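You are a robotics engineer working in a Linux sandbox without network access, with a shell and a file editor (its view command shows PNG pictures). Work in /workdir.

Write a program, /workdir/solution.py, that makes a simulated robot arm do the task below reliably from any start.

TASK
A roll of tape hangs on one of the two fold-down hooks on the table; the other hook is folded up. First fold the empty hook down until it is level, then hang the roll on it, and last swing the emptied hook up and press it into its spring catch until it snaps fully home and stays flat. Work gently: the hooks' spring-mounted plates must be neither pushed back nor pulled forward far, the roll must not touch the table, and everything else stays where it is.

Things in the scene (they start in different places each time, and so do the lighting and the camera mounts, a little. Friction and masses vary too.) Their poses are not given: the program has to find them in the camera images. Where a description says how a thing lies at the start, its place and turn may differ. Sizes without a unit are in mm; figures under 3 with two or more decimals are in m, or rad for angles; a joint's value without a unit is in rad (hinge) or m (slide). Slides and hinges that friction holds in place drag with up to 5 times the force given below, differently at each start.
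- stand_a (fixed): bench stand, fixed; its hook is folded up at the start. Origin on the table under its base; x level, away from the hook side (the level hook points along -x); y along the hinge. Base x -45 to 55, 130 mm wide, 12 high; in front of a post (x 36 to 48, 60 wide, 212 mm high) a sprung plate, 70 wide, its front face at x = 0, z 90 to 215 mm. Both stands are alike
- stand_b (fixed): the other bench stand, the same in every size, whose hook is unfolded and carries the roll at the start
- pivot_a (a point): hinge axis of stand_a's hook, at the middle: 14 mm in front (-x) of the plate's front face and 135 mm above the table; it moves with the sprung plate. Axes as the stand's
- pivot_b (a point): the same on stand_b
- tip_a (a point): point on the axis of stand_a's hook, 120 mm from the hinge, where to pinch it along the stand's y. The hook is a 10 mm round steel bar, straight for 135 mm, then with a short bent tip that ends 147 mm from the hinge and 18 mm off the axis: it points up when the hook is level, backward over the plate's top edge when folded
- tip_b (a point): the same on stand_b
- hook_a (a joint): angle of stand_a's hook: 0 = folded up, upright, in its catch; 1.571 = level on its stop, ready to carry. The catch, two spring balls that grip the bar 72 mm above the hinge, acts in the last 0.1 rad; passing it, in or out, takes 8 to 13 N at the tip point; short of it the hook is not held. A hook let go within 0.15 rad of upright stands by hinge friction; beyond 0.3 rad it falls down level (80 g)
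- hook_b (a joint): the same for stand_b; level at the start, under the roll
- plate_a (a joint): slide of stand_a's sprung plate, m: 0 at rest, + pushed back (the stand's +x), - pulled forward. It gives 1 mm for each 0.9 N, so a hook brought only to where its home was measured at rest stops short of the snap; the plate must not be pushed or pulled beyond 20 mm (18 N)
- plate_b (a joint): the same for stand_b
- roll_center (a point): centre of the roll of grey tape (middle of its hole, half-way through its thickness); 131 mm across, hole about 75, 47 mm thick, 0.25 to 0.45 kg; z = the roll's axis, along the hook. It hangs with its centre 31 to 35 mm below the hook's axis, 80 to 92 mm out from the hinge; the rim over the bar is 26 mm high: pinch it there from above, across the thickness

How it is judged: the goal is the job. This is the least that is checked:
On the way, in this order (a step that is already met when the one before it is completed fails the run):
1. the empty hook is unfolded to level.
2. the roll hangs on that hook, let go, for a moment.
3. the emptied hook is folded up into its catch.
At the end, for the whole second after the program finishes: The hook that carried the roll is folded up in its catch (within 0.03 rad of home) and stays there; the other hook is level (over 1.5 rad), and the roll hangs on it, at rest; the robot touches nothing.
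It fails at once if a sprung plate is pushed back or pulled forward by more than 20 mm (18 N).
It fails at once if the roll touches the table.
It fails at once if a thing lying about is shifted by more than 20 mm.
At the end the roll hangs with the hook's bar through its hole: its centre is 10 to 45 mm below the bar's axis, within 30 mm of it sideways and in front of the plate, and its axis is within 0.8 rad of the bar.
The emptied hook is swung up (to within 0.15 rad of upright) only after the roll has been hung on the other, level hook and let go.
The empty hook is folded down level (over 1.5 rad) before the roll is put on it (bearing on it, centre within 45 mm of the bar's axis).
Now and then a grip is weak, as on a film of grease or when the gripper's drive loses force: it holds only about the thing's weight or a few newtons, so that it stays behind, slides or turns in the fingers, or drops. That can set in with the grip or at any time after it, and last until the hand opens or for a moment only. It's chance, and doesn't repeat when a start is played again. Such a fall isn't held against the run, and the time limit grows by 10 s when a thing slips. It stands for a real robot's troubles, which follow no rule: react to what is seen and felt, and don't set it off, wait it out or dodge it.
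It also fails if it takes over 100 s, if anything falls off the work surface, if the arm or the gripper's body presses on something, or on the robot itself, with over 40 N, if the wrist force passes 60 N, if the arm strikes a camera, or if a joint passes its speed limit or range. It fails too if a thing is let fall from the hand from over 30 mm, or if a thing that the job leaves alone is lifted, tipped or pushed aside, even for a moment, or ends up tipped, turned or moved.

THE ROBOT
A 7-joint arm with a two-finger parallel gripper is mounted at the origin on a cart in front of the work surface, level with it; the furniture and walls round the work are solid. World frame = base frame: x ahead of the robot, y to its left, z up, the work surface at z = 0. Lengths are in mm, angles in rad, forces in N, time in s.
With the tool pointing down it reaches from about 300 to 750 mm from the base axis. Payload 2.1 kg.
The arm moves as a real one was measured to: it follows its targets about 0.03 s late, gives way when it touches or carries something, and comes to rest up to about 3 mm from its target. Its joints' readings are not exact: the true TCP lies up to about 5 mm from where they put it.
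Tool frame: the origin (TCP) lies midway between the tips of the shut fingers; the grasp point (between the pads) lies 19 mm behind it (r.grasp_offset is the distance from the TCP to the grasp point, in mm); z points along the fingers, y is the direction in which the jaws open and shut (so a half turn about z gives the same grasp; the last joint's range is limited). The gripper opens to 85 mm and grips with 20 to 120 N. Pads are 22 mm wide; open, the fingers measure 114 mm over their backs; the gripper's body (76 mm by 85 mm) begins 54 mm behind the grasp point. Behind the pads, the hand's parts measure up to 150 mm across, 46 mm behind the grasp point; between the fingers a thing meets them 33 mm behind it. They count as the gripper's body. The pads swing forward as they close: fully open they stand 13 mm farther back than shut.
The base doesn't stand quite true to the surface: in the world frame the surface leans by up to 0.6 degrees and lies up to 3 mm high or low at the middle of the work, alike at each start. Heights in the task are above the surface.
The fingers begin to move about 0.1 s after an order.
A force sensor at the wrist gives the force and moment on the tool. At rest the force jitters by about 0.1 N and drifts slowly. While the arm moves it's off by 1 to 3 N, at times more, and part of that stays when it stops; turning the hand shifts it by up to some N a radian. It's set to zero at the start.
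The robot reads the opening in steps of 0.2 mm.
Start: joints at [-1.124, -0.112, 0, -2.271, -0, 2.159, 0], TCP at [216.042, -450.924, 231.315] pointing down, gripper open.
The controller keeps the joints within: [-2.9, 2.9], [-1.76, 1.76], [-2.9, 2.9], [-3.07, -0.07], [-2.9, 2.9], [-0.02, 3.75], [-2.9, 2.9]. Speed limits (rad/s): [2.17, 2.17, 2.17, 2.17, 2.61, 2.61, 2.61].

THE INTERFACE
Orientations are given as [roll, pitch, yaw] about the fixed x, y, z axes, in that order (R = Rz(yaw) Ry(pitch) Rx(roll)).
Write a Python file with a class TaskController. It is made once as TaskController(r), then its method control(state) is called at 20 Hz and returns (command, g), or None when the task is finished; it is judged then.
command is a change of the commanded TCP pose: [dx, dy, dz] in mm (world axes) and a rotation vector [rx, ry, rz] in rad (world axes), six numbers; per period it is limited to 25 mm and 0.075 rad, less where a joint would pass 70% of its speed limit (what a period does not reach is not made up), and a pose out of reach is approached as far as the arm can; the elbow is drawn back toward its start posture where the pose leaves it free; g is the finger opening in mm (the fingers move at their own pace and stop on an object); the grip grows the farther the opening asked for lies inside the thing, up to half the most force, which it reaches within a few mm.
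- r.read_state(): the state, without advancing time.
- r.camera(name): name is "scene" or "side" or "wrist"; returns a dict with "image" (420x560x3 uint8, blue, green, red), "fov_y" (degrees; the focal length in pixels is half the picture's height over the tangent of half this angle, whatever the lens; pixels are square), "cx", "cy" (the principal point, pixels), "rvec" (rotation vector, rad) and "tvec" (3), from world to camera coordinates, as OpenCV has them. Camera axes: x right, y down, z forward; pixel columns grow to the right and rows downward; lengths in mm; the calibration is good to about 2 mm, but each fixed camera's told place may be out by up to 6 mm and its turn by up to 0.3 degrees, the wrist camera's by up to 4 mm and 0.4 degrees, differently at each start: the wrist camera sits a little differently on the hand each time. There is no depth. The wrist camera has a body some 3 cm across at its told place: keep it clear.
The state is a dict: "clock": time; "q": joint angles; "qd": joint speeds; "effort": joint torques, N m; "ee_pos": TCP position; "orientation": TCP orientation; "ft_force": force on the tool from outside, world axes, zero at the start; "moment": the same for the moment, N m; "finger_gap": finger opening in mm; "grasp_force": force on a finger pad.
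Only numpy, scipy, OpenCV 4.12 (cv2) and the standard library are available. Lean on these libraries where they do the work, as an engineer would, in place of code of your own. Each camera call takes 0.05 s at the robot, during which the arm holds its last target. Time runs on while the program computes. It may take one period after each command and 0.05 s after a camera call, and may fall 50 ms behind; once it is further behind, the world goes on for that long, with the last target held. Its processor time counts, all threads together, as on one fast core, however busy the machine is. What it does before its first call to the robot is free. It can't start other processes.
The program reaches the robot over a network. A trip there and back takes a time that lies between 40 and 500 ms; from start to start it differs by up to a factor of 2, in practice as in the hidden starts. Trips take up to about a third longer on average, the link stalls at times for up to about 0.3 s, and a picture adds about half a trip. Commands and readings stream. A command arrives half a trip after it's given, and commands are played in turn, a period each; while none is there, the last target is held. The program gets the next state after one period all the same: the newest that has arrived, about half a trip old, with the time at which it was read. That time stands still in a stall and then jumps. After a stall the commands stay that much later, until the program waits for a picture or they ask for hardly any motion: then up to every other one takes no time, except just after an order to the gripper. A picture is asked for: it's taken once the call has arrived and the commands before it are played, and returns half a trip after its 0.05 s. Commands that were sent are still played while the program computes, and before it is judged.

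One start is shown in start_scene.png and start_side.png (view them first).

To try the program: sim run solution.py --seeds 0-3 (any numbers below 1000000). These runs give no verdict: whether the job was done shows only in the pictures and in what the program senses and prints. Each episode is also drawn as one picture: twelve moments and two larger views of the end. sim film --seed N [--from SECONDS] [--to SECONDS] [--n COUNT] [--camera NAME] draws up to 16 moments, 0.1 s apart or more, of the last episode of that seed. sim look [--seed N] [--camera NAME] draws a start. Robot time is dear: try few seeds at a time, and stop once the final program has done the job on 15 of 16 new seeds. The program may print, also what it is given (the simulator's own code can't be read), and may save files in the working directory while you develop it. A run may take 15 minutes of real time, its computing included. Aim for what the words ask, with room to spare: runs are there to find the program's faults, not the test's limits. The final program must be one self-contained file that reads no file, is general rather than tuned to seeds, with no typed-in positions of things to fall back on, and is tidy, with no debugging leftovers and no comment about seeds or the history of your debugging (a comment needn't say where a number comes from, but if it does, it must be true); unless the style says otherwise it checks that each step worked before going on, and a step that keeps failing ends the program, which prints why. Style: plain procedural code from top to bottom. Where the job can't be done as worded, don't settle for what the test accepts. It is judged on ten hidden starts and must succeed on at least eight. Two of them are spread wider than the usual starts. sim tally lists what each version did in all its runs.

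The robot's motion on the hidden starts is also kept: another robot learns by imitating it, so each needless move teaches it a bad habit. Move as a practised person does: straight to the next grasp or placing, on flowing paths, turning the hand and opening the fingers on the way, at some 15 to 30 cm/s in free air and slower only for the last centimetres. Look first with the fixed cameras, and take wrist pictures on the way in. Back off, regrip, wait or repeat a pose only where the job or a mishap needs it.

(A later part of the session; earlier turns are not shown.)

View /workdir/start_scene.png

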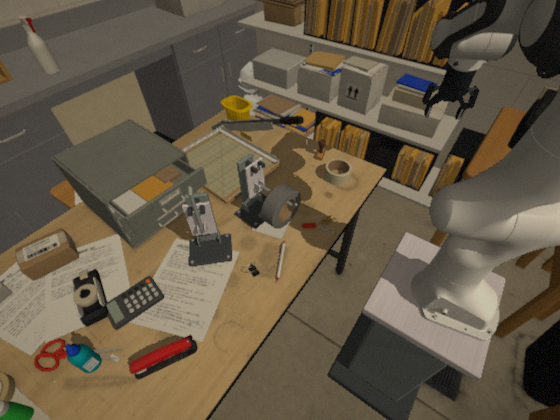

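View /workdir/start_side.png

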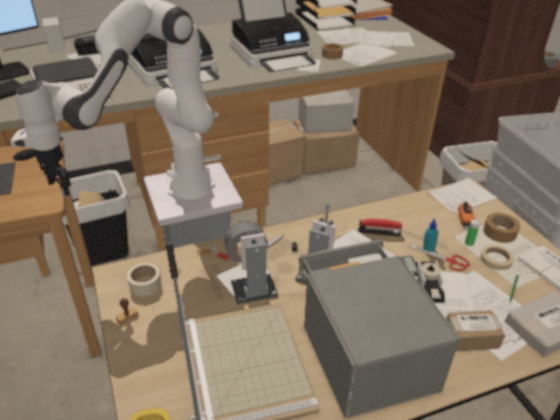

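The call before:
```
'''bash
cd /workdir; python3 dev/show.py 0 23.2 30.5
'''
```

```text
23.20 cmd [-133.7    0.0  131.8] ee [-137.4    0.1  148.3] F [  -1.7    1.3    0.0] M [  -0.8    3.2    0.2] g 38 38.1 0
23.25 cmd [-133.3    0.0  128.5] ee [-136.6    0.0  141.6] F [  -1.4    0.3   -0.6] M [  -0.9    3.3    0.1] g 38 38.1 0
23.30 cmd [-133.0    0.0  125.7] ee [-135.9   -0.1  136.1] F [  -1.0    0.3   -0.6] M [  -0.9    3.1    0.1] g 38 38.1 0
23.33 cmd [-132.8    0.0  123.9] ee [-135.4   -0.2  133.5] F [  -0.9    0.3   -0.9] M [  -1.0    3.1    0.1] g 38 38.1 0
23.40 cmd [-132.7    0.0  123.2] ee [-134.6   -0.3  129.9] F [  -1.1    0.2   -0.1] M [  -1.0    2.9    0.2] g 38 38.1 0
23.44 cmd [-132.7    0.0  123.1] ee [-134.3   -0.3  128.1] F [  -1.0    0.6    0.1] M [  -0.9    2.9    0.1] g 38 38.1 0
-- close
23.48 cmd [-132.7    0.0  123.1] ee [-134.2   -0.3  126.4] F [  -0.9    0.4    0.1] M [  -0.8    2.9    0.2] g 8 38.1 0
23.54 cmd [-132.7    0.0  123.1] ee [-134.1   -0.3  124.3] F [  -0.8    0.2   -0.5] M [  -1.0    3.2    0.1] g 8 38.1 0
23.60 cmd [-132.7    0.0  123.1] ee [-134.0   -0.4  123.0] F [  -1.1   -0.2   -0.8] M [  -1.2    3.3    0.1] g 8 38.1 0
23.65 cmd [-132.7    0.0  123.1] ee [-133.8   -0.4  122.8] F [  -1.7    0.1   -0.3] M [  -0.8    3.3    0.1] g 8 38.1 0
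23.70 cmd [-132.7    0.0  123.1] ee [-133.8   -0.5  122.9] F [  -1.5    0.1    0.2] M [  -1.0    3.1    0.1] g 8 38.1 0
23.74 cmd [-132.7    0.0  123.1] ee [-133.8   -0.5  122.9] F [  -1.5    0.0   -0.3] M [  -1.0    3.3    0.2] g 8 33.3 0
23.80 cmd [-132.7    0.0  123.1] ee [-133.9   -0.6  122.9] F [  -1.5   -0.0   -0.3] M [  -1.0    3.2    0.1] g 8 24.6 0
23.81 cmd [-132.7    0.0  123.1] ee [-133.9   -0.6  122.9] F [  -1.5    0.0   -0.3] M [  -1.1    3.2    0.2] g 8 23.4 0
23.88 cmd [-132.7    0.0  123.1] ee [-133.9   -0.6  123.0] F [  -1.4    0.0   -0.4] M [  -1.0    3.2    0.1] g 8 12.2 0
23.95 cmd [-132.7    0.0  123.1] ee [-133.3    0.5  123.1] F [  -0.9   -0.4   -0.7] M [  -2.4    4.2    0.2] g 8 8.7 31
24.00 cmd [-132.7    0.0  123.1] ee [-133.3    0.3  123.2] F [  -1.5    1.8   -0.8] M [   2.9    3.7    0.8] g 8 8.7 31
24.05 cmd [-132.7    0.0  123.1] ee [-133.6    0.3  123.0] F [  -1.6    2.2    0.2] M [   4.0    4.0    0.9] g 8 8.7 31
24.06 cmd [-132.7    0.0  123.1] ee [-133.6    0.3  123.0] F [  -1.7    2.3    0.2] M [   4.4    4.0    1.1] g 8 8.7 31
24.06 cmd [-132.7    0.0  123.1] ee [-133.6    0.3  123.0] F [  -1.7    2.3    0.2] M [   4.4    4.0    1.1] g 8 8.7 31
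24.06 cmd [-132.7    0.0  123.1] ee [-133.6    0.3  123.0] F [  -1.7    2.3    0.2] M [   4.4    4.0    1.1] g 8 8.7 31
24.06 cmd [-132.7    0.0  123.1] ee [-133.6    0.3  123.0] F [  -1.7    2.3    0.2] M [   4.4    4.0    1.1] g 8 8.7 31
24.29 cmd [-132.7    0.0  123.1] ee [-133.5    0.3  123.1] F [  -1.3    1.6   -0.2] M [   3.2    3.8    0.5] g 8 8.7 31
24.35 cmd [-132.7    0.0  123.1] ee [-133.5    0.3  123.1] F [  -1.3    1.6   -0.2] M [   3.2    3.8    0.6] g 8 8.7 31
-- swing
24.39 cmd [-132.7   -0.0  123.5] ee [-133.5    0.3  123.1] F [  -1.3    1.6   -0.3] M [   3.2    3.8    0.6] g 8 8.7 31
24.43 cmd [-132.7   -0.0  124.6] ee [-133.5    0.3  123.1] F [  -1.4    1.5   -0.2] M [   3.0    3.8    0.6] g 8 8.7 31
24.48 cmd [-132.6   -0.0  127.0] ee [-133.5    0.3  123.1] F [  -1.3    1.7   -0.5] M [   3.2    3.8    0.7] g 8 8.7 31
24.50 cmd [-132.4   -0.0  130.7] ee [-133.5    0.3  123.1] F [  -1.4    1.6   -0.5] M [   3.3    3.9    0.7] g 8 8.7 31
24.59 cmd [-132.0    0.0  135.3] ee [-133.5    0.3  123.1] F [  -1.3    1.7   -0.3] M [   3.3    3.8    0.6] g 8 8.7 31
24.64 cmd [-131.4    0.0  140.3] ee [-133.5    0.3  123.1] F [  -1.3    1.7   -0.5] M [   3.4    3.9    0.6] g 8 8.7 31
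24.70 cmd [-130.6   -0.0  145.2] ee [-133.5    0.3  123.1] F [  -1.4    1.7   -0.6] M [   3.2    3.8    0.7] g 8 8.7 31
24.75 cmd [-129.6   -0.0  150.1] ee [-133.6    0.3  123.1] F [  -1.4    1.8   -0.6] M [   3.5    3.8    0.7] g 8 8.7 31
24.79 cmd [-128.4   -0.0  155.0] ee [-133.5    0.3  123.1] F [  -1.4    1.7   -0.8] M [   3.3    4.0    0.6] g 8 8.7 31
24.85 cmd [-126.9   -0.0  159.8] ee [-133.5    0.3  123.5] F [  -1.4    1.3   -2.3] M [   2.5    4.6    0.3] g 8 8.7 31
24.89 cmd [-125.3   -0.0  164.5] ee [-133.4    0.3  124.7] F [  -1.5    1.4   -3.5] M [   1.3    5.9    0.2] g 8 8.7 31
24.94 cmd [-123.5    0.0  169.1] ee [-133.2    0.3  127.6] F [  -1.2    1.3   -4.4] M [   1.2    6.8    0.6] g 8 8.7 31
25.00 cmd [-121.5    0.0  173.7] ee [-132.9    0.3  133.2] F [  -2.2    1.1   -4.1] M [   1.4    7.2    0.2] g 8 8.7 31
25.05 cmd [-119.3   -0.0  178.2] ee [-132.2    0.4  139.2] F [  -1.4    1.1   -3.7] M [   1.1    6.8    0.2] g 8 8.7 31
25.09 cmd [-116.9    0.0  182.6] ee [-131.3    0.4  144.5] F [  -0.9    0.8   -3.3] M [   0.4    6.5   -0.1] g 8 8.7 31
25.15 cmd [-114.3   -0.0  186.9] ee [-129.9    0.5  151.2] F [  -1.5    0.5   -2.6] M [  -0.0    5.6   -0.0] g 8 8.7 31
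25.18 cmd [-111.6    0.0  191.1] ee [-129.0    0.5  154.6] F [  -1.4    0.5   -3.4] M [  -0.3    5.5   -0.1] g 8 8.7 31
25.24 cmd [-108.6   -0.0  195.1] ee [-127.4    0.5  159.6] F [  -1.5   -0.4   -2.9] M [  -0.2    5.6    0.2] g 8 8.7 31
25.30 cmd [-105.6    0.0  199.1] ee [-125.5    0.5  164.2] F [  -1.5    0.7   -3.5] M [   0.1    6.3   -0.1] g 8 8.7 31
25.34 cmd [-102.3   -0.0  202.9] ee [-123.9    0.5  167.6] F [  -1.8    1.1   -3.9] M [   0.2    6.1    0.1] g 8 8.7 31
25.40 cmd [ -98.9    0.0  206.5] ee [-121.4    0.5  172.8] F [  -1.1    0.8   -3.7] M [   0.0    6.1    0.1] g 8 8.7 31
25.45 cmd [ -95.4   -0.0  210.0] ee [-119.1    0.5  177.5] F [  -1.1    0.7   -4.0] M [  -0.3    6.2    0.2] g 8 8.7 31
25.48 cmd [ -91.7    0.0  213.4] ee [-117.4    0.5  180.5] F [  -0.8    0.5   -3.7] M [  -0.5    5.9   -0.2] g 8 8.7 31
25.55 cmd [ -87.8    0.0  216.6] ee [-113.9    0.5  186.4] F [  -1.0   -0.1   -4.2] M [  -0.7    6.0   -0.2] g 8 8.7 31
25.60 cmd [ -83.9    0.0  219.7] ee [-111.2    0.5  190.4] F [  -0.9   -0.4   -4.5] M [  -0.9    5.7   -0.0] g 8 8.7 31
25.64 cmd [ -79.8    0.0  222.6] ee [-108.7    0.5  193.6] F [  -0.9    0.4   -4.8] M [  -1.5    5.4   -0.3] g 8 8.7 31
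25.70 cmd [ -75.6   -0.0  225.3] ee [-105.3    0.6  198.3] F [  -1.1   -0.0   -4.1] M [  -2.1    4.7   -0.2] g 8 8.7 31
25.74 cmd [ -71.3    0.0  227.8] ee [-102.7    0.6  201.6] F [  -0.4    0.1   -4.7] M [  -2.7    4.9   -0.3] g 8 8.7 31
25.78 cmd [ -66.9    0.0  230.2] ee [-100.0    0.6  204.8] F [  -0.1    0.1   -5.0] M [  -2.7    4.3   -0.4] g 8 8.7 31
25.78 cmd [ -62.4    0.0  232.3] ee [-100.0    0.6  204.8] F [  -0.1    0.1   -5.0] M [  -2.7    4.3   -0.4] g 8 8.7 31
25.78 cmd [ -57.8    0.0  234.3] ee [-100.0    0.6  204.8] F [  -0.1    0.1   -5.0] M [  -2.7    4.3   -0.4] g 8 8.7 31
25.78 cmd [ -53.1   -0.0  236.1] ee [-100.0    0.6  204.8] F [  -0.1    0.1   -5.0] M [  -2.7    4.3   -0.4] g 8 8.7 31
25.98 cmd [ -48.4    0.0  237.7] ee [ -85.5    0.5  217.1] F [  -1.0    0.8   -4.8] M [  -0.9    5.5    0.1] g 8 8.7 30
26.05 cmd [ -43.6   -0.0  239.1] ee [ -80.3    0.5  220.7] F [  -1.7    0.3   -4.7] M [  -1.0    6.8   -0.2] g 8 8.7 30
26.09 cmd [ -39.0    0.0  240.2] ee [ -77.0    0.5  222.9] F [  -1.9    0.0   -5.0] M [  -1.3    7.3   -0.5] g 8 8.7 29
26.14 cmd [ -35.3   -0.0  241.0] ee [ -72.7    0.5  225.5] F [  -1.2   -0.4   -5.3] M [  -1.1    6.7   -0.4] g 8 8.7 28
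26.19 cmd [ -32.9   -0.0  241.4] ee [ -68.3    0.5  227.9] F [  -2.4    0.9   -5.8] M [  -0.7    7.0    0.4] g 8 8.7 27
26.24 cmd [ -31.9    0.0  241.6] ee [ -64.0    0.5  230.0] F [  -2.9    0.6   -4.1] M [  -1.3    9.6    0.2] g 8 8.5 27
26.30 cmd [ -31.5   -0.0  241.7] ee [ -58.8    0.5  232.4] F [  -2.1    0.5   -4.6] M [  -0.5    7.5    0.2] g 8 8.5 26
26.34 cmd [ -31.5    0.0  241.7] ee [ -54.9    0.5  234.0] F [  -2.6    0.2   -4.5] M [  -0.6    7.7    0.4] g 8 8.5 25
-- press
26.40 cmd [ -31.4   -0.0  241.7] ee [ -49.7    0.5  235.9] F [  -3.4   -0.2   -2.9] M [  -0.4   10.1    0.0] g 8 8.5 24
26.44 cmd [ -31.0   -0.0  241.7] ee [ -46.1    0.5  237.1] F [  -3.9   -0.1   -2.3] M [  -0.7   11.1   -0.1] g 8 8.5 23
26.49 cmd [ -30.4    0.0  241.8] ee [ -42.0    0.5  238.2] F [  -3.3    0.7   -0.8] M [  -0.2   11.0    0.0] g 8 8.5 22
26.55 cmd [ -29.7   -0.0  241.9] ee [ -37.8    0.5  239.1] F [  -1.7    0.8   -0.2] M [   0.4    5.9   -0.0] g 8 8.5 20
26.60 cmd [ -29.0    0.0  242.0] ee [ -34.0    0.5  240.2] F [  -1.0    1.1    0.2] M [  -0.3    3.5   -0.1] g 8 8.3 15
26.65 cmd [ -28.3   -0.0  242.1] ee [ -31.3    0.4  240.9] F [  -0.5    1.3   -0.4] M [   0.6    4.1    0.1] g 8 8.3 14
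26.70 cmd [ -27.6   -0.0  242.2] ee [ -31.0    0.4  240.8] F [  -2.1    1.9   -0.3] M [   1.9    5.0    0.1] g 8 8.3 14
26.75 cmd [ -27.0   -0.0  242.3] ee [ -31.4    0.4  240.9] F [  -2.3    1.4   -0.8] M [   1.8    4.6   -0.0] g 8 8.3 14
26.80 cmd [ -26.4    0.0  242.4] ee [ -31.6    0.4  240.9] F [  -1.8    1.3   -0.3] M [   1.7    3.7   -0.1] g 8 8.3 14
26.84 cmd [ -25.8    0.0  242.4] ee [ -31.7    0.4  240.8] F [  -2.0    1.6   -0.5] M [   2.2    3.5    0.0] g 8 8.3 15
26.89 cmd [ -25.2   -0.0  242.5] ee [ -32.0    0.4  240.9] F [  -2.0    1.2   -1.9] M [   0.6    3.1    0.0] g 8 8.3 15
26.92 cmd [ -24.6    0.0  242.5] ee [ -32.1    0.4  240.9] F [  -2.1    1.1   -1.9] M [   0.7    3.1    0.1] g 8 8.3 15
26.92 cmd [ -24.0   -0.0  242.6] ee [ -32.1    0.4  240.9] F [  -2.1    1.1   -1.9] M [   0.7    3.1    0.1] g 8 8.3 15
26.92 cmd [ -23.5    0.0  242.6] ee [ -32.1    0.4  240.9] F [  -2.1    1.1   -1.9] M [   0.7    3.1    0.1] g 8 8.3 15
26.92 cmd [ -22.9   -0.0  242.7] ee [ -32.1    0.4  240.9] F [  -2.1    1.1   -1.9] M [   0.7    3.1    0.1] g 8 8.3 15
27.14 cmd [ -22.4    0.0  242.7] ee [ -28.7    0.4  241.2] F [  -2.1    1.0   -1.0] M [   1.2    4.2   -0.0] g 8 8.3 15
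27.19 cmd [ -21.9   -0.0  242.8] ee [ -28.2    0.4  241.3] F [  -2.2    1.5   -0.5] M [   1.3    4.3   -0.0] g 8 8.3 14
27.25 cmd [ -21.3   -0.0  242.8] ee [ -27.7    0.4  241.4] F [  -2.1    1.1   -1.2] M [   1.3    4.3   -0.1] g 8 8.3 14
27.28 cmd [ -20.8   -0.0  242.8] ee [ -27.3    0.4  241.4] F [  -1.9    1.0   -1.3] M [   1.2    4.3   -0.0] g 8 8.3 14
27.35 cmd [ -20.3   -0.0  242.9] ee [ -26.6    0.4  241.6] F [  -2.2    1.3   -1.2] M [   1.3    4.4   -0.2] g 8 8.3 14
27.40 cmd [ -19.8   -0.0  242.9] ee [ -26.1    0.4  241.6] F [  -2.2    1.2   -0.6] M [   1.3    4.5   -0.1] g 8 8.3 14
27.43 cmd [ -19.3   -0.0  242.9] ee [ -25.8    0.4  241.6] F [  -2.2    1.3   -0.6] M [   1.2    4.5   -0.0] g 8 8.3 14
27.50 cmd [ -18.8    0.0  242.9] ee [ -25.0    0.4  241.7] F [  -2.1    1.5   -0.2] M [   1.4    4.6   -0.2] g 8 8.3 14
27.55 cmd [ -18.4    0.0  243.0] ee [ -24.5    0.4  241.8] F [  -2.3    1.5   -0.7] M [   1.5    4.7   -0.1] g 8 8.3 14
27.60 cmd [ -17.9   -0.0  243.0] ee [ -24.0    0.4  241.8] F [  -2.4    1.6   -0.4] M [   1.5    4.5   -0.1] g 8 8.3 14
27.63 cmd [ -17.4    0.0  243.0] ee [ -23.7    0.4  241.8] F [  -2.6    1.7   -0.5] M [   1.4    4.8   -0.1] g 8 8.3 14
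27.70 cmd [ -16.9   -0.0  243.0] ee [ -23.1    0.4  241.9] F [  -2.6    1.4   -0.8] M [   1.5    4.6   -0.1] g 8 8.3 14
27.74 cmd [ -16.5    0.0  243.0] ee [ -22.6    0.4  241.9] F [  -2.8    1.4   -0.6] M [   1.5    4.8   -0.1] g 8 8.3 14
27.80 cmd [ -16.0   -0.0  243.0] ee [ -22.1    0.4  242.0] F [  -2.7    1.5   -0.4] M [   1.5    4.8   -0.1] g 8 8.3 14
27.84 cmd [ -15.5   -0.0  243.0] ee [ -21.7    0.4  242.0] F [  -2.8    1.7   -0.3] M [   1.6    4.6   -0.2] g 8 8.3 14
27.89 cmd [ -15.0    0.0  243.0] ee [ -21.2    0.4  242.0] F [  -2.6    1.5   -0.5] M [   1.6    4.6   -0.2] g 8 8.3 14
27.95 cmd [ -14.0    0.0  243.0] ee [ -20.7    0.4  242.1] F [  -3.0    1.4   -0.2] M [   1.5    4.6   -0.2] g 8 8.3 14
27.98 cmd [ -13.0    0.0  243.0] ee [ -20.4    0.4  242.1] F [  -3.1    1.5   -0.5] M [   1.6    4.7   -0.2] g 8 8.3 14
28.04 cmd [ -12.0   -0.0  243.0] ee [ -19.8    0.4  242.1] F [  -2.7    1.3    0.0] M [   1.6    4.6   -0.3] g 8 8.3 14
28.09 cmd [ -11.0   -0.0  243.0] ee [ -19.3    0.4  242.2] F [  -2.5    1.2   -0.4] M [   1.6    4.4   -0.3] g 8 8.3 14
28.14 cmd [ -10.0   -0.0  243.0] ee [ -18.9    0.4  242.2] F [  -2.3    1.5   -0.5] M [   1.7    4.3   -0.3] g 8 8.3 14
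28.19 cmd [  -9.0    0.0  243.0] ee [ -18.4    0.4  242.2] F [  -2.9    1.4   -0.4] M [   1.5    4.3   -0.2] g 8 8.3 14
28.25 cmd [  -8.0    0.0  243.0] ee [ -17.8    0.4  242.2] F [  -2.2    1.4   -0.8] M [   1.6    1.4   -0.2] g 8 8.3 14
28.30 cmd [  -7.0    0.0  243.0] ee [ -16.8    0.4  242.3] F [  -2.2    1.6   -0.3] M [   1.5    3.0   -0.2] g 8 8.3 13
28.35 cmd [  -6.0   -0.0  243.0] ee [ -15.3    0.3  242.4] F [  -1.7    1.7   -0.8] M [   2.5    1.1   -0.4] g 8 8.3 11
28.38 cmd [  -5.0   -0.0  243.0] ee [ -14.6    0.4  242.4] F [  -1.5    1.3    0.1] M [   2.1    1.1   -0.4] g 8 8.3 10
28.42 cmd [  -4.1    0.0  243.0] ee [ -13.6    0.4  242.4] F [  -1.9    1.7   -0.0] M [   2.0    0.7   -0.3] g 8 8.3 10
28.42 cmd [  -3.5    0.0  243.0] ee [ -13.6    0.4  242.4] F [  -1.9    1.7   -0.0] M [   2.0    0.7   -0.3] g 8 8.3 10
28.42 cmd [  -3.2    0.0  243.0] ee [ -13.6    0.4  242.4] F [  -1.9    1.7   -0.0] M [   2.0    0.7   -0.3] g 8 8.3 10
28.42 cmd [  -3.1    0.0  243.0] ee [ -13.6    0.4  242.4] F [  -1.9    1.7   -0.0] M [   2.0    0.7   -0.3] g 8 8.3 10
28.42 cmd [  -3.1    0.0  243.0] ee [ -13.6    0.4  242.4] F [  -1.9    1.7   -0.0] M [   2.0    0.7   -0.3] g 8 8.3 10
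28.70 cmd [  -3.1    0.0  243.0] ee [  -9.4    0.4  242.3] F [  -3.3    1.7   -0.2] M [   2.6    5.2   -0.3] g 8 8.1 7
28.75 cmd [  -3.1    0.0  243.0] ee [  -8.7    0.4  242.3] F [  -3.8    2.0    0.0] M [   2.8    5.8   -0.4] g 8 8.1 7
28.80 cmd [  -3.1    0.0  243.0] ee [  -8.2    0.4  242.3] F [  -4.0    1.9   -0.2] M [   2.9    6.4   -0.3] g 8 8.1 7
28.84 cmd [  -3.1    0.0  243.0] ee [  -7.7    0.4  242.3] F [  -4.5    2.1   -0.5] M [   2.9    7.2   -0.3] g 8 8.1 7
28.90 cmd [  -3.1    0.0  243.0] ee [  -7.1    0.4  242.3] F [  -4.8    1.9   -0.0] M [   2.9    7.9   -0.4] g 8 8.1 7
28.95 cmd [  -3.3    0.0  243.0] ee [  -6.7    0.4  242.3] F [  -4.7    1.9    0.1] M [   2.8    8.2   -0.3] g 8 8.1 7
29.00 cmd [  -4.3   -0.0  243.0] ee [  -6.6    0.4  242.3] F [  -4.8    1.8    0.0] M [   2.9    8.3   -0.3] g 8 8.1 7
29.05 cmd [  -5.9    0.0  243.0] ee [  -6.6    0.4  242.3] F [  -5.1    2.0   -0.1] M [   2.8    8.4   -0.3] g 8 8.1 7
29.10 cmd [  -7.8   -0.0  243.0] ee [  -6.6    0.4  242.3] F [  -5.1    1.9   -0.0] M [   2.8    8.3   -0.3] g 8 8.1 7
29.15 cmd [  -9.8   -0.0  243.0] ee [  -6.6    0.4  242.3] F [  -5.0    1.8   -0.1] M [   2.8    8.4   -0.3] g 8 8.1 7
29.20 cmd [ -11.8    0.0  243.0] ee [  -6.6    0.4  242.3] F [  -5.1    1.7   -0.0] M [   2.7    8.3   -0.2] g 8 8.1 7
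29.25 cmd [ -13.6   -0.0  243.0] ee [  -6.7    0.4  242.3] F [  -4.9    2.0    0.1] M [   2.7    7.9   -0.2] g 8 8.1 7
29.30 cmd [ -14.6   -0.0  243.0] ee [  -7.1    0.4  242.2] F [  -3.9    2.1    0.5] M [   3.4    6.1   -0.4] g 8 8.1 7
29.35 cmd [ -15.1   -0.0  243.0] ee [  -8.4    0.4  242.3] F [  -2.4    1.5    0.1] M [   1.7    2.9   -0.2] g 8 8.1 7
29.40 cmd [ -15.1   -0.0  243.0] ee [ -10.2    0.5  242.3] F [  -1.9    1.2   -1.5] M [   1.1    0.0   -0.1] g 8 8.1 7
29.44 cmd [ -15.1   -0.0  243.0] ee [ -11.6    0.4  242.3] F [  -1.0    1.2   -1.5] M [   1.4   -1.4   -0.2] g 8 8.1 7
29.49 cmd [ -15.1   -0.0  243.0] ee [ -13.2    0.5  242.3] F [  -1.0    1.0   -1.8] M [   0.1   -1.6    0.0] g 8 8.1 7
29.52 cmd [ -15.1   -0.0  243.0] ee [ -14.1    0.5  242.2] F [  -0.8    1.4   -2.2] M [   0.1   -2.0   -0.0] g 8 8.1 7
29.59 cmd [ -15.1   -0.0  243.0] ee [ -15.5    0.5  242.2] F [  -1.4    1.5   -2.0] M [   0.6   -2.1   -0.0] g 8 8.1 7
29.65 cmd [ -15.1   -0.0  243.0] ee [ -15.6    0.5  242.2] F [  -0.5    0.9   -2.0] M [   0.1   -2.6    0.1] g 8 8.1 8
29.68 cmd [ -15.1   -0.0  243.0] ee [ -15.6    0.4  242.2] F [  -0.5    1.1   -2.2] M [   0.7   -2.9   -0.1] g 8 8.1 8
-- open
29.74 cmd [ -15.1   -0.0  243.0] ee [ -15.6    0.4  242.2] F [  -0.4    1.0   -2.1] M [   0.6   -2.7   -0.1] g 38 8.1 8
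29.80 cmd [ -15.1   -0.0  243.0] ee [ -15.6    0.4  242.2] F [  -0.6    1.1   -2.0] M [   0.5   -2.8   -0.1] g 38 8.1 8
29.85 cmd [ -15.1   -0.0  243.0] ee [ -15.6    0.4  242.2] F [  -0.5    1.1   -2.1] M [   0.6   -2.6   -0.1] g 38 8.1 8
29.89 cmd [ -15.1   -0.0  243.0] ee [ -15.6    0.4  242.2] F [  -0.6    1.1   -2.1] M [   0.7   -2.7   -0.1] g 38 8.1 8
29.94 cmd [ -15.1   -0.0  243.0] ee [ -15.6    0.4  242.2] F [  -0.6    1.1   -2.1] M [   0.6   -2.8   -0.0] g 38 8.1 8
30.00 cmd [ -15.1   -0.0  243.0] ee [ -15.6    0.4  242.2] F [  -0.9    0.4   -0.4] M [  -1.0   -0.9    0.1] g 38 10.6 0
30.05 cmd [ -15.0   -0.0  243.3] ee [ -15.6    0.3  242.4] F [  -1.0    0.2   -0.2] M [  -1.1   -0.5    0.1] g 38 17.8 0
30.09 cmd [ -15.0    0.0  244.4] ee [ -15.6    0.2  242.6] F [  -1.2    0.1   -0.0] M [  -1.1   -0.6    0.0] g 38 24.0 0
30.14 cmd [ -14.7   -0.0  246.8] ee [ -15.6    0.2  242.7] F [  -1.1    0.2    0.1] M [  -1.0   -0.5    0.2] g 38 31.5 0
30.15 cmd [ -14.4   -0.0  250.9] ee [ -15.6    0.2  242.7] F [  -1.2    0.2    0.1] M [  -1.0   -0.6    0.1] g 38 32.7 0
30.15 cmd [ -13.9   -0.0  256.5] ee [ -15.6    0.2  242.7] F [  -1.2    0.2    0.1] M [  -1.0   -0.6    0.1] g 38 32.7 0
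30.15 cmd [ -13.2   -0.0  263.8] ee [ -15.6    0.2  242.7] F [  -1.2    0.2    0.1] M [  -1.0   -0.6    0.1] g 38 32.7 0
30.35 cmd [ -12.4   -0.0  272.7] ee [ -15.2   -0.1  243.6] F [  -0.8   -0.1   -0.3] M [  -1.2   -0.8    0.1] g 38 38.1 0
30.40 cmd [ -11.5    0.0  282.9] ee [ -15.1   -0.2  244.0] F [  -1.0    0.0   -0.4] M [  -1.0   -0.5    0.1] g 38 38.1 0
30.45 cmd [ -10.6   -0.0  293.4] ee [ -14.8   -0.3  244.7] F [  -1.1    0.1   -1.3] M [  -1.0   -0.6    0.1] g 38 38.1 0
30.49 cmd [  -9.7   -0.0  303.0] ee [ -14.5   -0.5  246.3] F [  -0.8    0.4   -1.6] M [  -1.0   -0.8    0.0] g 38 38.1 0
```

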